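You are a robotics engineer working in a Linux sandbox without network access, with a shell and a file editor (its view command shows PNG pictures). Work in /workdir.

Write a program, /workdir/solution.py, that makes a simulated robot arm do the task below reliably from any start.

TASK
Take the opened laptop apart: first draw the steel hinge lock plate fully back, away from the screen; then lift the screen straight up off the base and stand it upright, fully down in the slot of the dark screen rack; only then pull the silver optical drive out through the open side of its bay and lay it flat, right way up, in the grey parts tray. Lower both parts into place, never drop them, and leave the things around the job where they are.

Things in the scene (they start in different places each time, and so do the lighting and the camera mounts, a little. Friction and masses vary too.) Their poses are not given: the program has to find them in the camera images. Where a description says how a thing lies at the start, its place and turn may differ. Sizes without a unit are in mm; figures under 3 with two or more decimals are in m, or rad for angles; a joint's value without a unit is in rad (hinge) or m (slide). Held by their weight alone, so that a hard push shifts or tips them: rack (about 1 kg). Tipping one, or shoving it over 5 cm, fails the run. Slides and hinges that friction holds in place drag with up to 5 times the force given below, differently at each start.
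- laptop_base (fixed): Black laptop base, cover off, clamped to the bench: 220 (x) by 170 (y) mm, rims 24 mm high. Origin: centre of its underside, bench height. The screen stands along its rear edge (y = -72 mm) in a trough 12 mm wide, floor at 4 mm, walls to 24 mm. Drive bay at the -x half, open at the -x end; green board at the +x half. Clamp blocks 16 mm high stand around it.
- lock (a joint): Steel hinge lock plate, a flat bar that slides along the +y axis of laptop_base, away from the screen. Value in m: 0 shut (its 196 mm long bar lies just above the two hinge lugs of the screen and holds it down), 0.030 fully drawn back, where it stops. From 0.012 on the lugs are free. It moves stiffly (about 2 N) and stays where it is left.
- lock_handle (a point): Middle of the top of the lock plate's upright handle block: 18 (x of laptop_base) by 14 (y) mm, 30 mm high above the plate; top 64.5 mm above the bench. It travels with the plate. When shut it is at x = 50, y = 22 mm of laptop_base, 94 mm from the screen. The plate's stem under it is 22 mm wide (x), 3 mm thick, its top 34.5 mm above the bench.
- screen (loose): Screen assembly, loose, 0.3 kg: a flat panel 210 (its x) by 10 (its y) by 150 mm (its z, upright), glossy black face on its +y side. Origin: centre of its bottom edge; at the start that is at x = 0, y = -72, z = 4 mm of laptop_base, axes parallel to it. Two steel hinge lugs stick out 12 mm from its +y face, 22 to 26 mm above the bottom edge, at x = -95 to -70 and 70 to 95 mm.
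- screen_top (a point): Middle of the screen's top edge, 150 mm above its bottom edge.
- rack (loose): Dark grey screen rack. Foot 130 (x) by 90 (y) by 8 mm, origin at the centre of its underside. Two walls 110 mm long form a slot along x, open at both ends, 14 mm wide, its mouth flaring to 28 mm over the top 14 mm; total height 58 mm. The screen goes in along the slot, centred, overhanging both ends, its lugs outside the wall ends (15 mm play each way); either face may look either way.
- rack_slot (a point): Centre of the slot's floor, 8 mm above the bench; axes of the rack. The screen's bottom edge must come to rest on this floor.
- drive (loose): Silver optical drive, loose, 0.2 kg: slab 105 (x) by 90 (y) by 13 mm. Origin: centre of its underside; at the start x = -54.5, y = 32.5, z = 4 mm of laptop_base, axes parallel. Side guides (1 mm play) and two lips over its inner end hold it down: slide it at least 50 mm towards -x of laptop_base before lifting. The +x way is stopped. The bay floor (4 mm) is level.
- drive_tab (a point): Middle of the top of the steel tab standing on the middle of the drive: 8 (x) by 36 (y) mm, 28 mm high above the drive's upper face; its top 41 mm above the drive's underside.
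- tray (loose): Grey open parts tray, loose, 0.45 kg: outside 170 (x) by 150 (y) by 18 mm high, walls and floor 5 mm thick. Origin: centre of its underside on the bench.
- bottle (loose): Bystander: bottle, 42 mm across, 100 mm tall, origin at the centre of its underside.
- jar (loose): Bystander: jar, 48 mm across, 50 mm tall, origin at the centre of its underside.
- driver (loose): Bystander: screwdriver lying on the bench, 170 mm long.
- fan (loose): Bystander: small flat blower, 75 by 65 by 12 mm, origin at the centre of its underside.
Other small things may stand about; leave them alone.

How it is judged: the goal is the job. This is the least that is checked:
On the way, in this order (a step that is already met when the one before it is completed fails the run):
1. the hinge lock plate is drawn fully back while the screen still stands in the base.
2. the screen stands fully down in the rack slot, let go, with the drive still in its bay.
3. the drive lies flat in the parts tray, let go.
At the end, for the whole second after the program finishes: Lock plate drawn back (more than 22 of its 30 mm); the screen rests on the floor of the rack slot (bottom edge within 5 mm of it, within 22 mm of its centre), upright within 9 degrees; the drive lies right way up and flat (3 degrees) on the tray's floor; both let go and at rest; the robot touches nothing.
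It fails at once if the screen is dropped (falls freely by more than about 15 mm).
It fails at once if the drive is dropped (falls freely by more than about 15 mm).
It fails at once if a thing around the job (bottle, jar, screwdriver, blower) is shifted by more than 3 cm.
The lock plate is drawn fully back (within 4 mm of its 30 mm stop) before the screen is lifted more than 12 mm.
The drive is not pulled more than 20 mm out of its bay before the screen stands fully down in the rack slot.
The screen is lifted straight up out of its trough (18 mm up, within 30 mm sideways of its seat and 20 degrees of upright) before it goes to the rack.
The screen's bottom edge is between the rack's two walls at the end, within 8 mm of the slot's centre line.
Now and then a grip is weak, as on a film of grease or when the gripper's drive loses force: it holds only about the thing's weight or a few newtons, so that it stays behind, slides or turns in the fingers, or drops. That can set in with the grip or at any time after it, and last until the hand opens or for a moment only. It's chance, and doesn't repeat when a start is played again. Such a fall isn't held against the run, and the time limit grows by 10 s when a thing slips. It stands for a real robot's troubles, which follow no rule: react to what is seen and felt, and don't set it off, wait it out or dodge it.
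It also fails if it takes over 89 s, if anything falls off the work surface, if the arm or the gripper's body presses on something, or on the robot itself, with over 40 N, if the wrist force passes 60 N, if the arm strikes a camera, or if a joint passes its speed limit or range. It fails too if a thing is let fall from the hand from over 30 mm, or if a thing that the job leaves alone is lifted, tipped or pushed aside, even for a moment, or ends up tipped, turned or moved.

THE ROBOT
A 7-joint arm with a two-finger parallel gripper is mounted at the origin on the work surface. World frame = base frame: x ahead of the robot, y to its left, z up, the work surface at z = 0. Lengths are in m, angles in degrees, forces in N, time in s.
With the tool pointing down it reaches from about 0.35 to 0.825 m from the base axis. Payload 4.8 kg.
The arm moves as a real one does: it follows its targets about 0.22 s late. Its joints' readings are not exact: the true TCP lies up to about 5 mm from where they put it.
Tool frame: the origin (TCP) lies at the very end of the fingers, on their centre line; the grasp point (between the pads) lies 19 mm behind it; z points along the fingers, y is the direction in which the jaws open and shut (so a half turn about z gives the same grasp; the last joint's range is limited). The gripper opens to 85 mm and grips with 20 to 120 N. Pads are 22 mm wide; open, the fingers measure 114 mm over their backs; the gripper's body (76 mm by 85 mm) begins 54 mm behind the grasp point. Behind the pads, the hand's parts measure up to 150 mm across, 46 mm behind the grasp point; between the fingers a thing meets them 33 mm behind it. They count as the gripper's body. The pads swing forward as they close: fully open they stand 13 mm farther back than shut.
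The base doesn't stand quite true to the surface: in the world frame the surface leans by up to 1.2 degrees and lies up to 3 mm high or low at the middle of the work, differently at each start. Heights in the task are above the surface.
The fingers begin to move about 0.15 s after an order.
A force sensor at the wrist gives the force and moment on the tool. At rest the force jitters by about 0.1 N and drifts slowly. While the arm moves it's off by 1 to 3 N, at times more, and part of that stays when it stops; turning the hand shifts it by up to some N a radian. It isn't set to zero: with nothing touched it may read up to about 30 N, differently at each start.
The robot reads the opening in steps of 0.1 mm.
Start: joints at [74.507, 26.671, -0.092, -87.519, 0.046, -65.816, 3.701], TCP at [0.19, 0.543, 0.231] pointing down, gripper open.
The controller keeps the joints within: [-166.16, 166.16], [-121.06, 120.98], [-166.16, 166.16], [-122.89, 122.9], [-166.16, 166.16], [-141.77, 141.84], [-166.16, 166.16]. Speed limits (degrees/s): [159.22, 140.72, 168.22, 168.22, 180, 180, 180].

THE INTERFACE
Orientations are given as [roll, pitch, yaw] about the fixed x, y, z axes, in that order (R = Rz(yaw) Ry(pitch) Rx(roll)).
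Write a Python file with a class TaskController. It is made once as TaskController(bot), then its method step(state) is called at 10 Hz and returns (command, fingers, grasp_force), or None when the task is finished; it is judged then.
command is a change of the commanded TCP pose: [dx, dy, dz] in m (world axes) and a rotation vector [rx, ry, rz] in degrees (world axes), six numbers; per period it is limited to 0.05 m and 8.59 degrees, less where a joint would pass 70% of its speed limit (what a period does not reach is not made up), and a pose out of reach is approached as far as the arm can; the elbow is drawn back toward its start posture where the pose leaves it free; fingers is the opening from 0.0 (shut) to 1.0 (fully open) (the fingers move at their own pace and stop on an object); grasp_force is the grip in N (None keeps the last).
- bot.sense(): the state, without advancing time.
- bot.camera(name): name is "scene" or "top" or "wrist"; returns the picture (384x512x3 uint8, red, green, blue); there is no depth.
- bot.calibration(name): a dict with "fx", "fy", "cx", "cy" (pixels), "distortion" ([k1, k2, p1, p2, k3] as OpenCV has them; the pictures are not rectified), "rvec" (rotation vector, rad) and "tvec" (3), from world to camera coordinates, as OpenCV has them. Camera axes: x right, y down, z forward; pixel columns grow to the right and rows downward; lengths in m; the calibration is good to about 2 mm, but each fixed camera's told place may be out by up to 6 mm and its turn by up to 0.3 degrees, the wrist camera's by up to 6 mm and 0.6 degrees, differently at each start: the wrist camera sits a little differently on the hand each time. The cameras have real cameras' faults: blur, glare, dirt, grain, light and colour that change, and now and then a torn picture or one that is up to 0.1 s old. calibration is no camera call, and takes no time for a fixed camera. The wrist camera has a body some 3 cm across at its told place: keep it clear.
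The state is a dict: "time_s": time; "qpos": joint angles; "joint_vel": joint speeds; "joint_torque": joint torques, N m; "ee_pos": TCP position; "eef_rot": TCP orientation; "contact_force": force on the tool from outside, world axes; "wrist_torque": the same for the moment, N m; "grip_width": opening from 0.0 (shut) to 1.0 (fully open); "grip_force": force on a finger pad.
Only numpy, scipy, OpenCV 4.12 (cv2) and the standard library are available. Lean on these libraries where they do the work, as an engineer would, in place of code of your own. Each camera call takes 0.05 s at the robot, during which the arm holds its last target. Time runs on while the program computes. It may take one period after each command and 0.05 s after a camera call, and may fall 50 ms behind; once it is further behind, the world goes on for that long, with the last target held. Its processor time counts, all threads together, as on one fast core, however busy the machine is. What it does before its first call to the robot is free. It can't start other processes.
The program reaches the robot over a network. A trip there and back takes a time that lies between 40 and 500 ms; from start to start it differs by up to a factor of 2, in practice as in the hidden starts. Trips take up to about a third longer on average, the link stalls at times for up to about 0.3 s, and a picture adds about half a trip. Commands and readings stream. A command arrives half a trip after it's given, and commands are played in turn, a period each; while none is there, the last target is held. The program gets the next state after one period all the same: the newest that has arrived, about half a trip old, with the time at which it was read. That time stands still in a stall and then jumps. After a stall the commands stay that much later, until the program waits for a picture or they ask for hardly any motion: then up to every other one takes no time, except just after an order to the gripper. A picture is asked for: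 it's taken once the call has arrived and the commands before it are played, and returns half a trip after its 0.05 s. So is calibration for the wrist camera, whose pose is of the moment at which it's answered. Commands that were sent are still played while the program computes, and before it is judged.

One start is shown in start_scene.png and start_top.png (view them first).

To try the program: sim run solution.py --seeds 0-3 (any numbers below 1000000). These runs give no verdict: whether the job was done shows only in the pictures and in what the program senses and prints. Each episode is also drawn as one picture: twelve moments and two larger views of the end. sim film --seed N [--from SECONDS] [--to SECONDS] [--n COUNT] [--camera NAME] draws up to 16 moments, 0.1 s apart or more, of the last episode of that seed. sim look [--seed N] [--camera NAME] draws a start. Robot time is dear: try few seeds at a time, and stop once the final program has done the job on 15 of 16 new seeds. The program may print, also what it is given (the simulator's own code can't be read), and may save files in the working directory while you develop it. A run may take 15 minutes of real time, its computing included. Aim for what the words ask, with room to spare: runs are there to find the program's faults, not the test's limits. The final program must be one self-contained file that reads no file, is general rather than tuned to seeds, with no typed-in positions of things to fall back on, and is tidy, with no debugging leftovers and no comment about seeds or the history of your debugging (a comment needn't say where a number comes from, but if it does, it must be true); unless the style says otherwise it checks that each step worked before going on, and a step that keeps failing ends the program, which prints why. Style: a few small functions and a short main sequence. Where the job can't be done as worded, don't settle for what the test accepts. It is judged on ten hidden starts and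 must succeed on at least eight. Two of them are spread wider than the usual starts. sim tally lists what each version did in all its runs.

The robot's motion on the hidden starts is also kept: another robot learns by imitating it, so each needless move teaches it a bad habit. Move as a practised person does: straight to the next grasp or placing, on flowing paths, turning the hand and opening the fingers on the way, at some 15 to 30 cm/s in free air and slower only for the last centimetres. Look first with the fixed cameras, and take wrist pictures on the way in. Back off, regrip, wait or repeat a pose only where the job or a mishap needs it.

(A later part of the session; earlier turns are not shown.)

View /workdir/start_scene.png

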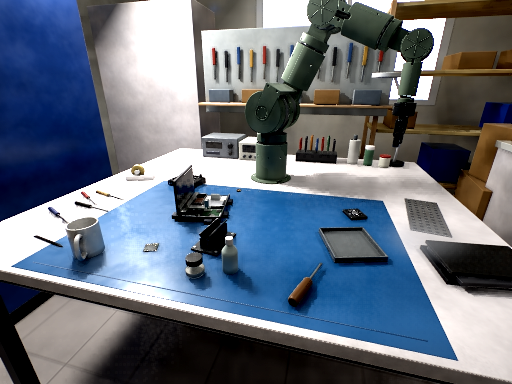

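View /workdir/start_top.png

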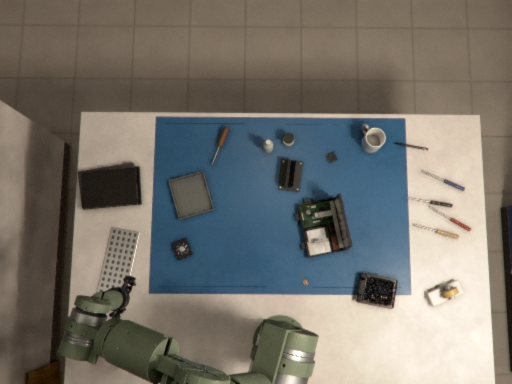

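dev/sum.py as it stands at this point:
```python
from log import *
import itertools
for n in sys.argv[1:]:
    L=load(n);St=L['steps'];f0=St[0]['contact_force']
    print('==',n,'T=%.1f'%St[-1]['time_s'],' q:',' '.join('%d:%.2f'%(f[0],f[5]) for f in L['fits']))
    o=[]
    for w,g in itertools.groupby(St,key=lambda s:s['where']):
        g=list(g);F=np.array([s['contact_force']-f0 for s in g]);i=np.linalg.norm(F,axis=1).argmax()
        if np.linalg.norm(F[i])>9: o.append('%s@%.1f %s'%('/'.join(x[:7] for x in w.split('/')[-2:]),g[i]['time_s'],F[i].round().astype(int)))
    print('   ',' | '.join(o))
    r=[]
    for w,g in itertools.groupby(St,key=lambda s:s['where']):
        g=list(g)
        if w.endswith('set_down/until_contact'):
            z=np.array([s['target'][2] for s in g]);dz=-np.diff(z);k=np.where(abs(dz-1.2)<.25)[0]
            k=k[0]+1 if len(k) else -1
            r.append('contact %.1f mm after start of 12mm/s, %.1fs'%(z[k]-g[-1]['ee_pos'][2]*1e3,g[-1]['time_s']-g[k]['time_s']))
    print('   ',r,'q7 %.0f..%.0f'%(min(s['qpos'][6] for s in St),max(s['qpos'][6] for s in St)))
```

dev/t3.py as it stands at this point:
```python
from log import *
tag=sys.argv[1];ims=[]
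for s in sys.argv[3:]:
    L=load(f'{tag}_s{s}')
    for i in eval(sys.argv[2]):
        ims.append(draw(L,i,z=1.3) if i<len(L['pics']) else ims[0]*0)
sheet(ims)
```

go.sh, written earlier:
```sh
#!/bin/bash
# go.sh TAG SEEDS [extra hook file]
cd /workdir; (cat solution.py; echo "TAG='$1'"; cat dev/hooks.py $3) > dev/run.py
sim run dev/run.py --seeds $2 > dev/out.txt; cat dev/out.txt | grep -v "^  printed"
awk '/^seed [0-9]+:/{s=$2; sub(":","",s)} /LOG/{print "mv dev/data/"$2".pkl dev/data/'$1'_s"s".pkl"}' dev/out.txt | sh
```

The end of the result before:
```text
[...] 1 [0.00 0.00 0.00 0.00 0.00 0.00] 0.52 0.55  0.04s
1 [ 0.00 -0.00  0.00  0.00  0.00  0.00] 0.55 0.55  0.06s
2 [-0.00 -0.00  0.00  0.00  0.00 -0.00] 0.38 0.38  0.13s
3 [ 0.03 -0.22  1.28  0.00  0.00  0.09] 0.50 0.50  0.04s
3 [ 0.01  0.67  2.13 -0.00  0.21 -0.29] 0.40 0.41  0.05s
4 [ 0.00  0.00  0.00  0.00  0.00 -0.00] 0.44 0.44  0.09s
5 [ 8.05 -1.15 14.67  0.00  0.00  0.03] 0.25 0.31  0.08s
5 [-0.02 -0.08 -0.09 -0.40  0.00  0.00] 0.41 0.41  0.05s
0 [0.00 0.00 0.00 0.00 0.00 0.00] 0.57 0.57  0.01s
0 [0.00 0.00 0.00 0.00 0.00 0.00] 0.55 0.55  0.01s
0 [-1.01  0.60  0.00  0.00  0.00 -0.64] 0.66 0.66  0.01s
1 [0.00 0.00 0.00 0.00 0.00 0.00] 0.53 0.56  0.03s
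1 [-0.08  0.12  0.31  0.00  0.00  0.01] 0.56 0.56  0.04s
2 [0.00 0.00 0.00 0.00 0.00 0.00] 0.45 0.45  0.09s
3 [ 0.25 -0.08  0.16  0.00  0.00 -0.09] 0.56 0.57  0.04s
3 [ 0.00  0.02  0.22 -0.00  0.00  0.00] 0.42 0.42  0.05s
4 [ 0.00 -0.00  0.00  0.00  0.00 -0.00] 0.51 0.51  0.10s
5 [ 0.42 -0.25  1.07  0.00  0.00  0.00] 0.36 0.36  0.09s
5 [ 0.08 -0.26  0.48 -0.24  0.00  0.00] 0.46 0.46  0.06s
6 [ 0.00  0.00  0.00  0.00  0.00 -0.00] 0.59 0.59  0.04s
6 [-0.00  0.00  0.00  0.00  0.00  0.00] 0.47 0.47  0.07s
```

```bash
cd /workdir; dev/go.sh e 12-19; python3 dev/sum.py e_s1{2,3,4,5,6,7,8,9}; python3 dev/t3.py e "[5]" 12 13 14 15 16 17 18 19
```

View /tmp/a.png

```text
seed 12: ran (32.61 s, 0.96 s of it while the program computed)
  peaks (forces smoothed over 0.04 s; joint_speed as a share of its limit): {'wrist_N': 36.83, 'joint_speed': 0.21}
    LOG e_513362
seed 13: ran (32.87 s, 0.92 s of it while the program computed)
  peaks (forces smoothed over 0.04 s; joint_speed as a share of its limit): {'wrist_N': 35.08, 'joint_speed': 0.23}
    LOG e_317491
seed 14: ran (31.72 s, 1.04 s of it while the program computed)
  peaks (forces smoothed over 0.04 s; joint_speed as a share of its limit): {'wrist_N': 32.91, 'joint_speed': 0.35}
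    LOG e_793755
seed 15: ran (34.08 s, 0.98 s of it while the program computed)
  peaks (forces smoothed over 0.04 s; joint_speed as a share of its limit): {'wrist_N': 34.56, 'joint_speed': 0.3}
    LOG e_274750
seed 16: ran (33.17 s, 0.93 s of it while the program computed)
  peaks (forces smoothed over 0.04 s; joint_speed as a share of its limit): {'wrist_N': 46.62, 'joint_speed': 0.22}
    LOG e_707702
seed 17: ran (32.63 s, 0.97 s of it while the program computed)
  peaks (forces smoothed over 0.04 s; joint_speed as a share of its limit): {'wrist_N': 42.23, 'joint_speed': 0.23}
    LOG e_1603633
seed 18: ran (33.49 s, 1.07 s of it while the program computed)
  peaks (forces smoothed over 0.04 s; joint_speed as a share of its limit): {'wrist_N': 33.57, 'joint_speed': 0.28}
    LOG e_684213
seed 19: ran (32.35 s, 0.98 s of it while the program computed)
  peaks (forces smoothed over 0.04 s; joint_speed as a share of its limit): {'wrist_N': 49.85, 'joint_speed': 0.27}
    LOG e_524369
seed 12 drawn, picture: /workdir/pics/film_26_12.png
seed 13 drawn, picture: /workdir/pics/film_26_13.png
seed 14 drawn, picture: /workdir/pics/film_26_14.png
seed 15 drawn, picture: /workdir/pics/film_26_15.png
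seed 16 drawn, picture: /workdir/pics/film_26_16.png
seed 17 drawn, picture: /workdir/pics/film_26_17.png
seed 18 drawn, picture: /workdir/pics/film_26_18.png
seed 19 drawn, picture: /workdir/pics/film_26_19.png
8 run
== e_s12 T=31.0  q: 0:0.53 0:0.60 0:0.61 1:0.58 1:0.59 2:0.45 3:0.61 3:0.43 4:0.50 5:0.40 5:0.50 6:0.60 6:0.53
    draw_lo/until_c@7.3 [ -3 -14 -14] | rack_sc/glide@7.6 [ -2 -25 -12] | rack_sc/glide@10.2 [-4 -1 12] | set_dow/release@17.6 [ 0  0 17] | take_dr/glide@23.6 [ 2  0 11] | take_dr/grip@23.7 [ 2  0 12] | set_dow/until_c@29.5 [-7  1 23] | set_dow/release@29.8 [-11   1  35]
    ['contact 8.2 mm after start of 12mm/s, 1.8s', 'contact 8.9 mm after start of 12mm/s, 1.9s'] q7 -14..119
== e_s13 T=31.3  q: 0:0.55 0:0.57 0:0.56 1:0.61 1:0.61 2:0.47 3:0.57 3:0.45 4:0.52 5:0.36 5:0.47 6:0.59 6:0.49
    draw_lo/until_c@7.5 [ -3 -11 -12] | rack_sc/glide@7.8 [ -3 -29 -18] | rack_sc/glide@10.4 [-4  3 20] | set_dow/release@17.6 [ 0  1 18] | stow_dr/glide@23.7 [ 5  4 13] | set_dow/until_c@29.7 [3 2 8] | set_dow/release@29.9 [ 2  4 35]
    ['contact 7.8 mm after start of 12mm/s, 1.7s', 'contact 10.2 mm after start of 12mm/s, 2.1s'] q7 -23..100
== e_s14 T=30.1  q: 0:0.49 0:0.58 0:0.62 1:0.59 1:0.59 2:0.41 3:0.57 3:0.40 4:0.46 5:0.41 5:0.44 6:0.51 6:0.49
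    draw_lo/until_c@7.6 [  6 -12  -7] | rack_sc/glide@7.8 [ 12 -22 -15] | rack_sc/glide@11.2 [ 8 -9 -6] | set_dow/until_c@16.1 [-4  1 13] | set_dow/release@16.4 [-5  1 21] | take_dr/grip@21.4 [2 2 9] | set_dow/until_c@28.6 [-3  2 21] | set_dow/release@28.8 [-6  2 36]
    ['contact 5.7 mm after start of 12mm/s, 1.3s', 'contact 10.5 mm after start of 12mm/s, 2.1s'] q7 -51..75
== e_s15 T=32.5  q: 0:0.52 0:0.59 0:0.61 1:0.60 1:0.61 2:0.43 3:0.59 3:0.37 4:0.52 5:0.41 5:0.46 6:0.56 6:0.50
    draw_lo/glide@6.3 [ 2 -7  7] | draw_lo/until_c@7.6 [ -2 -13   4] | rack_sc/glide@7.9 [  0 -32  -6] | rack_sc/glide@11.7 [  1 -12  -5] | set_dow/until_c@18.1 [ 2  0 10] | set_dow/release@18.3 [ 1  0 15] | take_dr/glide@23.7 [ 3  2 18] | take_dr/grip@23.9 [ 2  0 12] | set_dow/until_c@31.0 [-3  1 20] | set_dow/release@31.1 [-3  1 19]
    ['contact 12.9 mm after start of 12mm/s, 2.7s', 'contact 8.4 mm after start of 12mm/s, 1.6s'] q7 -29..100
== e_s16 T=31.6  q: 0:0.51 0:0.62 0:0.64 1:0.58 1:0.58 2:0.41 3:0.56 3:0.38 4:0.48 5:0.32 5:0.44 6:0.52 6:0.46
    draw_lo/until_c@7.1 [  1 -12   2] | rack_sc/glide@7.3 [  5 -24  -8] | rack_sc/glide@9.9 [-3  1 14] | set_dow/release@17.9 [ 1  0 10] | take_dr/glide@23.8 [ 2  3 14] | take_dr/grip@23.9 [ 3  1 10] | set_dow/until_c@30.1 [-5  2 30] | set_dow/release@30.3 [-13   1  45]
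    ['contact 12.6 mm after start of 12mm/s, 2.6s', 'contact 10.6 mm after start of 12mm/s, 2.2s'] q7 -32..63
== e_s17 T=31.0  q: 0:0.51 0:0.59 0:0.66 1:0.60 1:0.59 2:0.46 3:0.56 3:0.42 4:0.52 5:0.40 5:0.48 6:0.62 6:0.50
    draw_lo/until_c@7.3 [ -5 -12   3] | rack_sc/glide@7.6 [ -3 -32  -8] | rack_sc/glide@10.3 [-3  1 14] | set_dow/release@17.2 [ 0  0 22] | take_dr/glide@22.4 [ 3  1 16] | take_dr/grip@22.6 [ 3  0 11] | set_dow/until_c@29.5 [-7 -1 29] | set_dow/release@29.7 [-9 -2 41]
    ['contact 8.5 mm after start of 12mm/s, 1.9s', 'contact 10.0 mm after start of 12mm/s, 2.1s'] q7 -24..74
== e_s18 T=31.8  q: 0:0.53 0:0.59 0:0.61 1:0.55 1:0.56 2:0.38 3:0.49 3:0.39 4:0.46 5:0.29 5:0.37 6:0.45 6:0.43
    draw_lo/until_c@7.7 [ -8 -15  -2] | rack_sc/glide@7.9 [-11 -32  -9] | set_dow/until_c@17.1 [ 2 -2 15] | set_dow/release@17.3 [ 1 -1 25] | take_dr/glide@22.6 [ 4  0 15] | take_dr/grip@22.8 [ 3  0 10] | stow_dr/glide@23.4 [ 5 11 -4] | set_dow/release@30.4 [-3  1 19]
    ['contact 8.1 mm after start of 12mm/s, 1.7s', 'contact 9.7 mm after start of 12mm/s, 2.0s'] q7 -25..137
== e_s19 T=30.8  q: 0:0.50 0:0.62 0:0.62 1:0.59 1:0.59 2:0.43 3:0.57 3:0.41 4:0.50 5:0.43 5:0.47 6:0.59 6:0.52
    draw_lo/until_c@7.6 [ -7 -14   0] | rack_sc/glide@7.8 [ -9 -28  -7] | set_dow/until_c@16.4 [-2  1 28] | set_dow/release@16.6 [-4  3 46] | stow_dr/glide@23.0 [ 1 12 -3] | set_dow/release@29.5 [ 1  4 14]
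    ['contact 7.9 mm after start of 12mm/s, 1.6s', 'contact 9.0 mm after start of 12mm/s, 1.8s'] q7 -26..106
```

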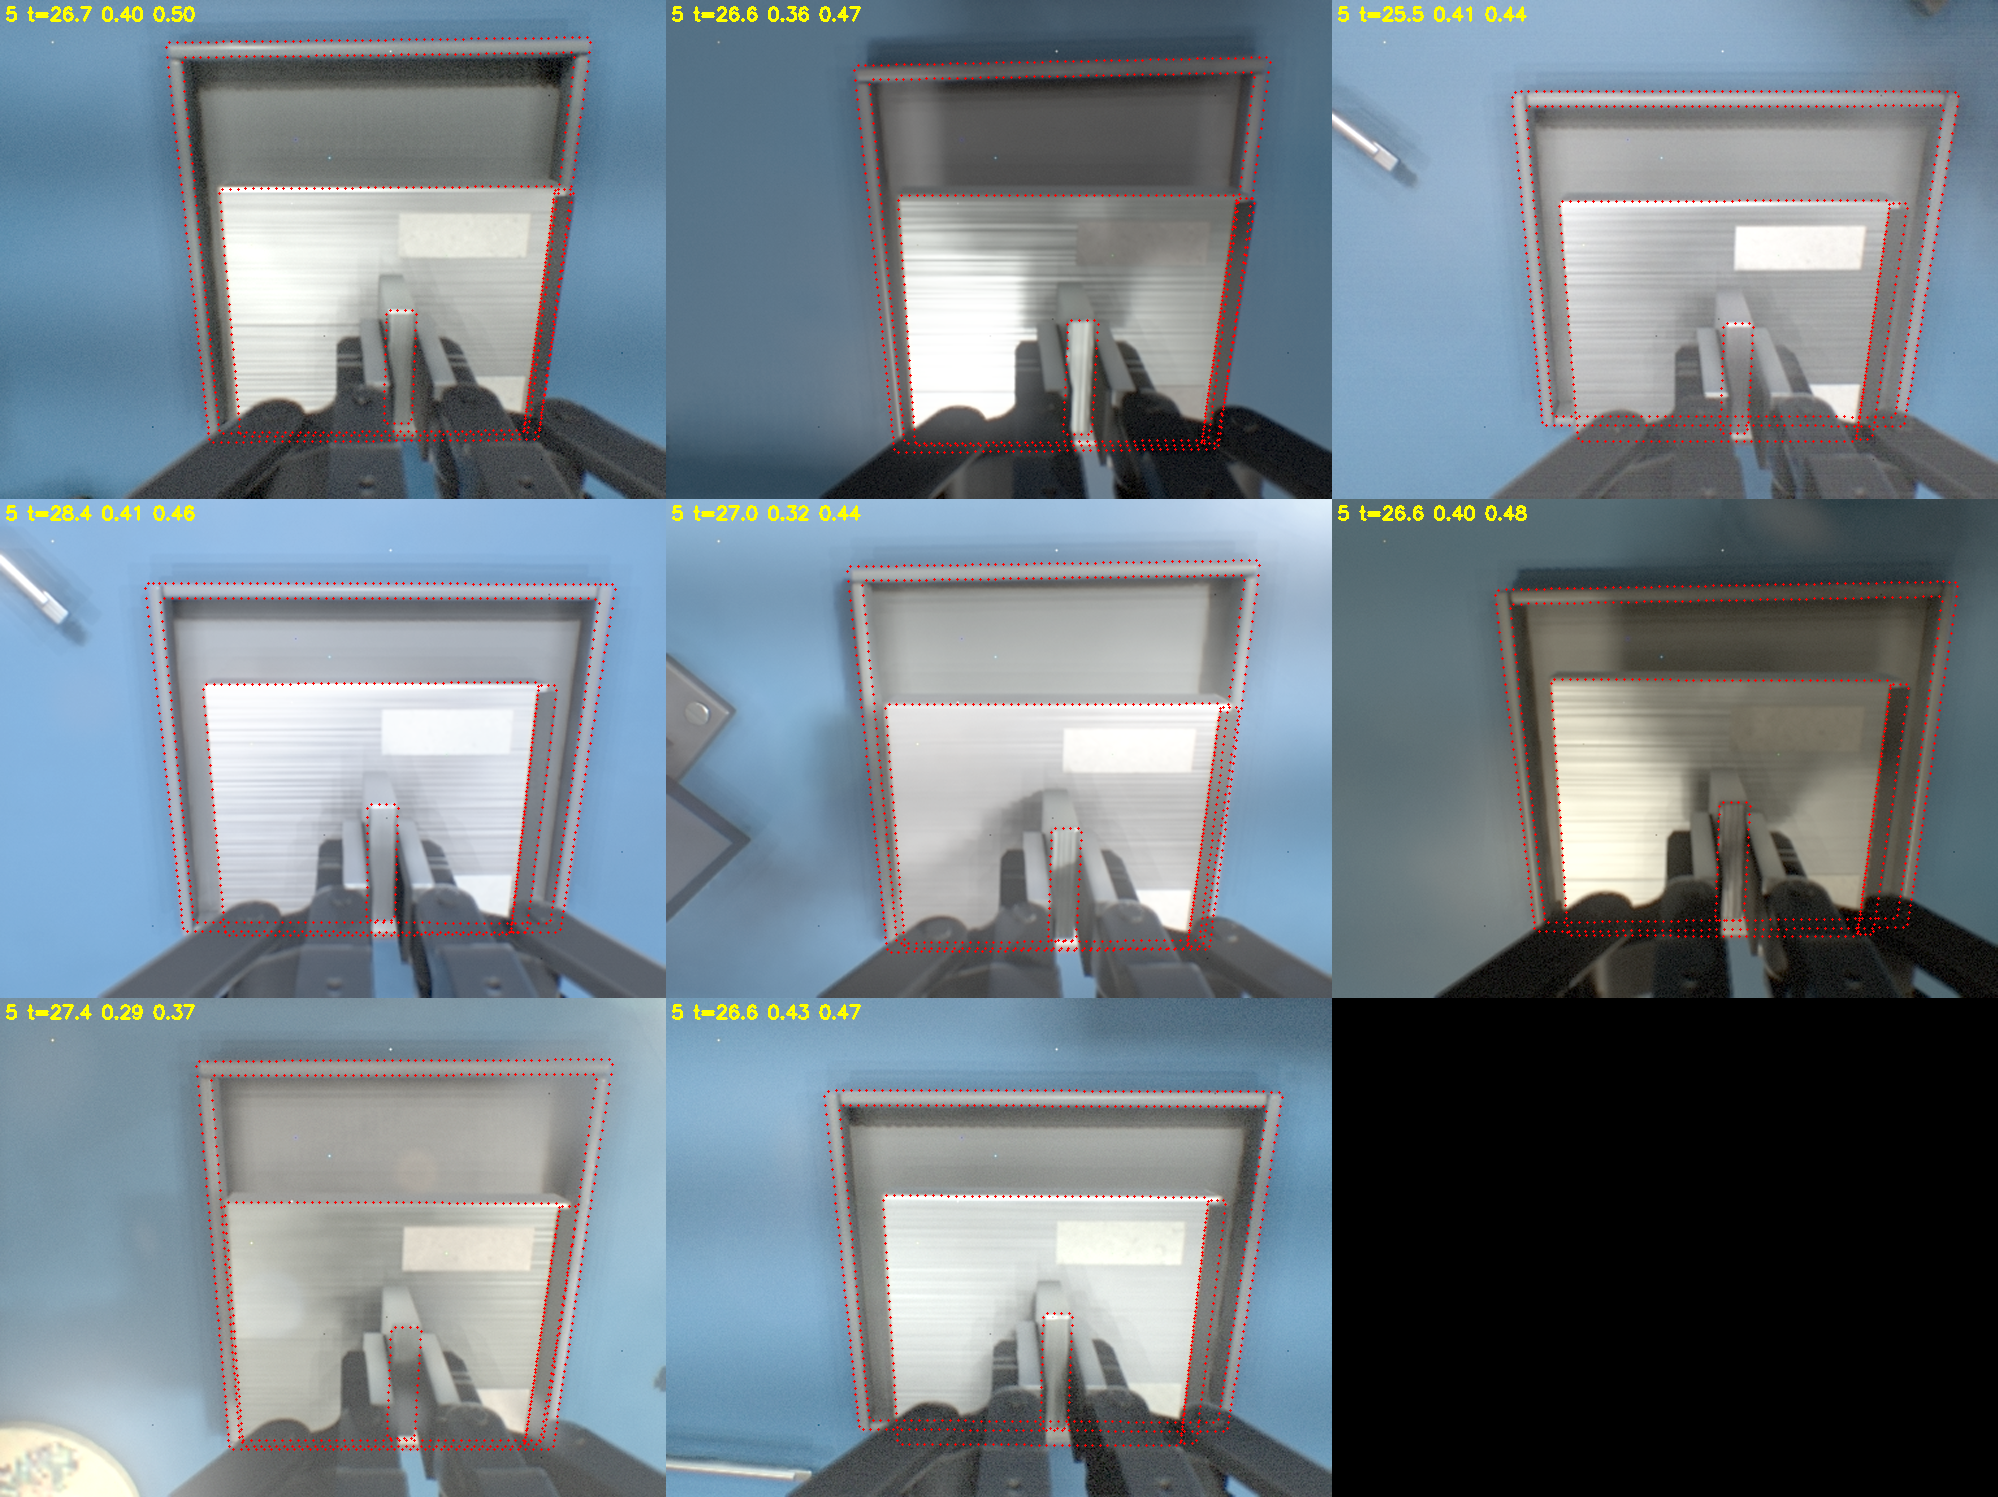

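```bash
cd /workdir; python3 dev/log.py e_s19 15.2 17 | tail -19; echo; python3 dev/log.py e_s16 28.9 30.6 | tail -18;echo; python3 dev/log.py e_s17 28.6 30.1 | tail -15; echo;python3 dev/log.py e_s15 6.8 8.3 | tail -15
```

```text
6 t30.8 2 [555.3 179.5  -0.2   0.0   0.0   7.1] moved [-0.5 -0.0  1.2  0.0  0.0  0.0] 0.52
15.30 [458.8 -24.4 117.3   3.9] err [0.7 0.4 5.8] F [ 0.3  0.2 -3.5] w 9.7 g 23 rack_screen/set_down/until_contact
15.40 [458.8 -24.4 116.8   3.9] err [0.5 0.4 4.8] F [ 0.3  0.0 -3.5] w 9.7 g 23 rack_screen/set_down/until_contact
15.49 [458.8 -24.4 116.3   3.9] err [0.2 0.4 3.9] F [ 0.6  0.5 -3.8] w 9.7 g 23 rack_screen/set_down/until_contact
15.59 [458.8 -24.4 115.8   3.9] err [-0.1  0.4  3.1] F [ 0.3  0.0 -3.7] w 9.7 g 23 rack_screen/set_down/until_contact
15.70 [458.8 -24.4 115.3   3.9] err [-0.3  0.4  2.7] F [ 0.0  0.1 -3.4] w 9.7 g 23 rack_screen/set_down/until_contact
15.79 [458.8 -24.4 114.8   3.9] err [-0.4  0.4  2.7] F [ 0.1  0.1 -3.7] w 9.7 g 23 rack_screen/set_down/until_contact
15.90 [458.8 -24.4 114.3   3.9] err [-0.5  0.4  2.8] F [ 0.1  0.5 -3.6] w 9.7 g 23 rack_screen/set_down/until_contact
15.99 [458.8 -24.4 113.8   3.9] err [-0.7  0.4  2.8] F [ 0.2  0.3 -4.1] w 9.7 g 23 rack_screen/set_down/until_contact
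16.10 [458.8 -24.4 113.3   3.9] err [-0.9  0.4  2.6] F [ 0.3  0.7 -3.9] w 9.7 g 23 rack_screen/set_down/until_contact
16.20 [458.8 -24.4 112.8   3.9] err [-1.2  0.4  2.4] F [ 0.0  0.6 -3.6] w 9.7 g 23 rack_screen/set_down/until_contact
16.30 [458.8 -24.4 112.3   3.9] err [-1.4  0.4  2.2] F [-0.3  0.4 -3.4] w 9.7 g 23 rack_screen/set_down/until_contact
16.40 [458.8 -24.4 115.2   3.9] err [-1.5  0.2 -1.0] F [-2.1  1.3 28.4] w 9.7 g 28 rack_screen/set_down/until_contact
16.50 [458.8 -24.4 115.2   3.9] err [-1.5  0.0 -1.0] F [-2.4  2.4 32.5] w 9.7 g 28 rack_screen/set_down/release
16.60 [458.8 -24.4 115.2   3.9] err [-1.5 -0.0 -1.1] F [-3.5  2.6 46.4] w 9.7 g 30 rack_screen/set_down/release
16.70 [458.8 -24.4 115.2   3.9] err [-1.5 -0.1 -1.1] F [ 2.1  3.2 44.9] w 9.7 g 30 rack_screen/set_down/release
16.79 [458.8 -24.4 115.2   3.9] err [-1.5  0.1 -1.0] F [ 1.3  1.1 16.9] w 9.7 g 26 rack_screen/set_down/release
16.89 [458.8 -24.4 117.5   3.9] err [-1.9  0.3 -3.4] F [-0.3  0.5 -0.0] w 22.9 g 0 stow_drive/glide
17.00 [458.8 -24.4 126.8   3.9] err [ -1.6   0.2 -12.4] F [-0.1  0.7 -0.5] w 34.0 g 0 stow_drive/glide

6 t31.6 2 [421.0 191.3   1.6   0.0   0.0 -31.5] moved [ 0.0 -0.8  0.7  0.0  0.0 -0.1] 0.46
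28.98 [419.1 193.8  31.5 -31.4] err [-2.2 -0.9  1.9] F [-0.3  0.0 -2.5] w 7.4 g 22 stow_drive/set_down/until_contact
29.07 [419.1 193.8  31.0 -31.4] err [-2.6 -1.2  1.9] F [-0.7  0.2 -2.6] w 7.4 g 22 stow_drive/set_down/until_contact
29.18 [419.1 193.8  30.5 -31.4] err [-2.6 -1.2  1.8] F [-0.6  0.2 -2.1] w 7.4 g 22 stow_drive/set_down/until_contact
29.27 [419.1 193.8  30.0 -31.4] err [-1.2 -0.4  2.2] F [-0.3  0.5 -2.4] w 7.4 g 22 stow_drive/set_down/until_contact
29.38 [419.1 193.8  29.5 -31.4] err [-0.3  0.1  2.4] F [-0.4  0.3 -2.5] w 7.4 g 22 stow_drive/set_down/until_contact
29.48 [419.1 193.8  29.0 -31.4] err [-0.2  0.2  2.4] F [-0.8  0.1 -2.3] w 7.4 g 22 stow_drive/set_down/until_contact
29.57 [419.1 193.8  28.5 -31.4] err [-0.1  0.2  2.5] F [-0.7  0.3 -2.4] w 7.4 g 22 stow_drive/set_down/until_contact
29.68 [419.1 193.8  28.0 -31.4] err [0.0 0.3 2.6] F [-0.7  0.3 -2.4] w 7.4 g 22 stow_drive/set_down/until_contact
29.77 [419.1 193.8  27.5 -31.4] err [0.1 0.4 2.6] F [-0.5 -0.0 -1.4] w 7.4 g 22 stow_drive/set_down/until_contact
29.88 [419.1 193.8  27.0 -31.4] err [0.3 0.4 2.7] F [-0.2  0.8  2.5] w 7.4 g 23 stow_drive/set_down/until_contact
29.98 [419.1 193.8  26.5 -31.4] err [0.5 0.6 2.8] F [-0.1  1.5  5.9] w 7.4 g 24 stow_drive/set_down/until_contact
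30.07 [419.1 193.8  30.0 -31.4] err [ 0.6  0.7 -1.0] F [-5.2  2.3 29.8] w 7.4 g 27 stow_drive/set_down/until_contact
30.18 [419.1 193.8  30.0 -31.4] err [ 0.6  0.7 -1.1] F [-9.1  1.9 38.3] w 7.4 g 28 stow_drive/set_down/release
30.27 [419.1 193.8  30.0 -31.4] err [ 0.6  0.7 -1.1] F [-12.7   0.8  44.6] w 7.4 g 29 stow_drive/set_down/release
30.38 [419.1 193.8  30.0 -31.4] err [ 0.7  0.7 -1.0] F [-2.3  0.1  5.9] w 7.4 g 24 stow_drive/set_down/release
30.48 [419.1 193.8  32.4 -31.4] err [ 0.9  0.7 -3.1] F [-0.9 -0.1  0.1] w 16.9 g 0 stow_drive/glide
30.57 [419.1 193.8  41.7 -31.4] err [  1.2   0.8 -12.2] F [-0.6 -0.1  0.6] w 31.9 g 0 stow_drive/glide

28.63 [442.9 251.0  31.3 -35.7] err [-0.2  0.2  2.7] F [ 0.1  0.3 -2.1] w 7.4 g 22 stow_drive/set_down/until_contact
28.73 [442.9 251.0  30.8 -35.7] err [-0.0  0.3  2.8] F [ 0.4  0.2 -1.8] w 7.4 g 22 stow_drive/set_down/until_contact
28.83 [442.9 251.0  30.3 -35.7] err [-0.0  0.3  2.7] F [ 0.3  0.0 -2.0] w 7.4 g 22 stow_drive/set_down/until_contact
28.93 [442.9 251.0  29.8 -35.7] err [-0.0  0.3  2.6] F [ 0.3  0.1 -1.7] w 7.4 g 22 stow_drive/set_down/until_contact
29.03 [442.9 251.0  29.3 -35.7] err [0.1 0.3 2.6] F [ 0.5  0.0 -1.6] w 7.4 g 22 stow_drive/set_down/until_contact
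29.13 [442.9 251.0  28.8 -35.7] err [0.1 0.4 2.6] F [ 0.4  0.1 -2.0] w 7.4 g 22 stow_drive/set_down/until_contact
29.23 [442.9 251.0  28.3 -35.7] err [0.1 0.4 2.7] F [ 0.6  0.2 -1.8] w 7.4 g 22 stow_drive/set_down/until_contact
29.33 [442.9 251.0  27.8 -35.7] err [0.2 0.4 2.7] F [-0.0 -0.1 -0.3] w 7.4 g 22 stow_drive/set_down/until_contact
29.43 [442.9 251.0  27.3 -35.7] err [0.3 0.4 2.8] F [-1.0 -0.0  4.5] w 7.4 g 23 stow_drive/set_down/until_contact
29.53 [442.9 251.0  30.9 -35.7] err [ 0.4  0.5 -1.0] F [-6.8 -1.0 29.0] w 7.4 g 27 stow_drive/set_down/until_contact
29.63 [442.9 251.0  30.9 -35.7] err [ 0.6  0.5 -1.0] F [-7.2 -1.0 30.6] w 7.4 g 27 stow_drive/set_down/release
29.73 [442.9 251.0  30.9 -35.7] err [ 0.7  0.5 -1.0] F [-9.2 -2.2 40.6] w 7.4 g 28 stow_drive/set_down/release
29.83 [442.9 251.0  30.9 -35.7] err [ 0.8  0.6 -0.9] F [ 0.4 -1.4  3.5] w 7.4 g 23 stow_drive/set_down/release
29.93 [442.9 251.0  33.2 -35.7] err [ 0.9  0.7 -3.0] F [ 0.0 -0.4  0.5] w 14.5 g 0 stow_drive/glide
30.03 [442.9 251.0  42.6 -35.7] err [  1.1   1.0 -12.1] F [ 0.1 -0.5  0.7] w 29.3 g 0 stow_drive/glide

6 t32.5 2 [575.3 320.4   0.5   0.0   0.0  26.1] moved [0.9 0.2 2.5 0.0 0.0 0.3] 0.50
6.92 [ 586.2 -166.9   36.6    3.5] err [-2.1 -8.9 -2.2] F [ 2.1 -6.4 -2.2] w 20.1 g 3 draw_lock/until_contact
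7.02 [ 586.2 -166.1   36.6    3.5] err [-2.1 -9.2 -2.3] F [ 2.1 -6.5  0.7] w 20.1 g 3 draw_lock/until_contact
7.12 [ 586.1 -165.3   36.6    3.5] err [-2.1 -9.3 -2.4] F [ 2.2 -6.7  4.7] w 20.1 g 3 draw_lock/until_contact
7.22 [ 586.1 -164.5   36.6    3.5] err [-2.1 -9.0 -2.4] F [ 1.4 -7.1  3.8] w 20.1 g 3 draw_lock/until_contact
7.31 [ 586.0 -163.7   36.6    3.5] err [-2.1 -8.7 -2.3] F [ 0.6 -7.1  2.8] w 20.1 g 3 draw_lock/until_contact
7.42 [ 586.0 -162.9   36.6    3.5] err [-2.1 -8.1 -2.3] F [ 0.1 -6.8  3.1] w 20.1 g 3 draw_lock/until_contact
7.52 [ 585.9 -162.1   36.6    3.5] err [-2.1 -7.8 -2.3] F [-0.7 -6.7  4.1] w 20.1 g 3 draw_lock/until_contact
7.62 [ 586.4 -169.9   36.6    3.5] err [-2.7  0.8 -2.3] F [ -1.7 -12.7   4.3] w 20.1 g 6 draw_lock/until_contact
7.72 [ 586.3 -170.0   38.9    3.5] err [-2.7  1.0 -4.5] F [ -1.1 -18.5  -0.8] w 20.1 g 9 rack_screen/glide
7.81 [ 586.1 -170.4   48.3    3.5] err [ -2.4   1.6 -13.8] F [ -0.6 -24.8  -3.2] w 20.1 g 12 rack_screen/glide
7.92 [ 585.2 -172.0   66.6    3.5] err [ -1.7   3.3 -32.1] F [  0.2 -32.2  -6.1] w 20.1 g 16 rack_screen/glide
8.02 [ 583.2 -176.5   91.1    3.5] err [  0.4   7.7 -56.6] F [ -0.3 -28.7  -8.2] w 20.1 g 14 rack_screen/glide
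8.12 [ 579.6 -185.0  116.6    3.5] err [  4.2  16.0 -82.5] F [ -3.8 -11.0  10.0] w 20.1 g 6 rack_screen/glide
8.22 [ 574.7 -197.1  140.7    3.5] err [   9.8   29.2 -106.3] F [ 0.5 -0.0  0.7] w 33.0 g 0 rack_screen/glide
```

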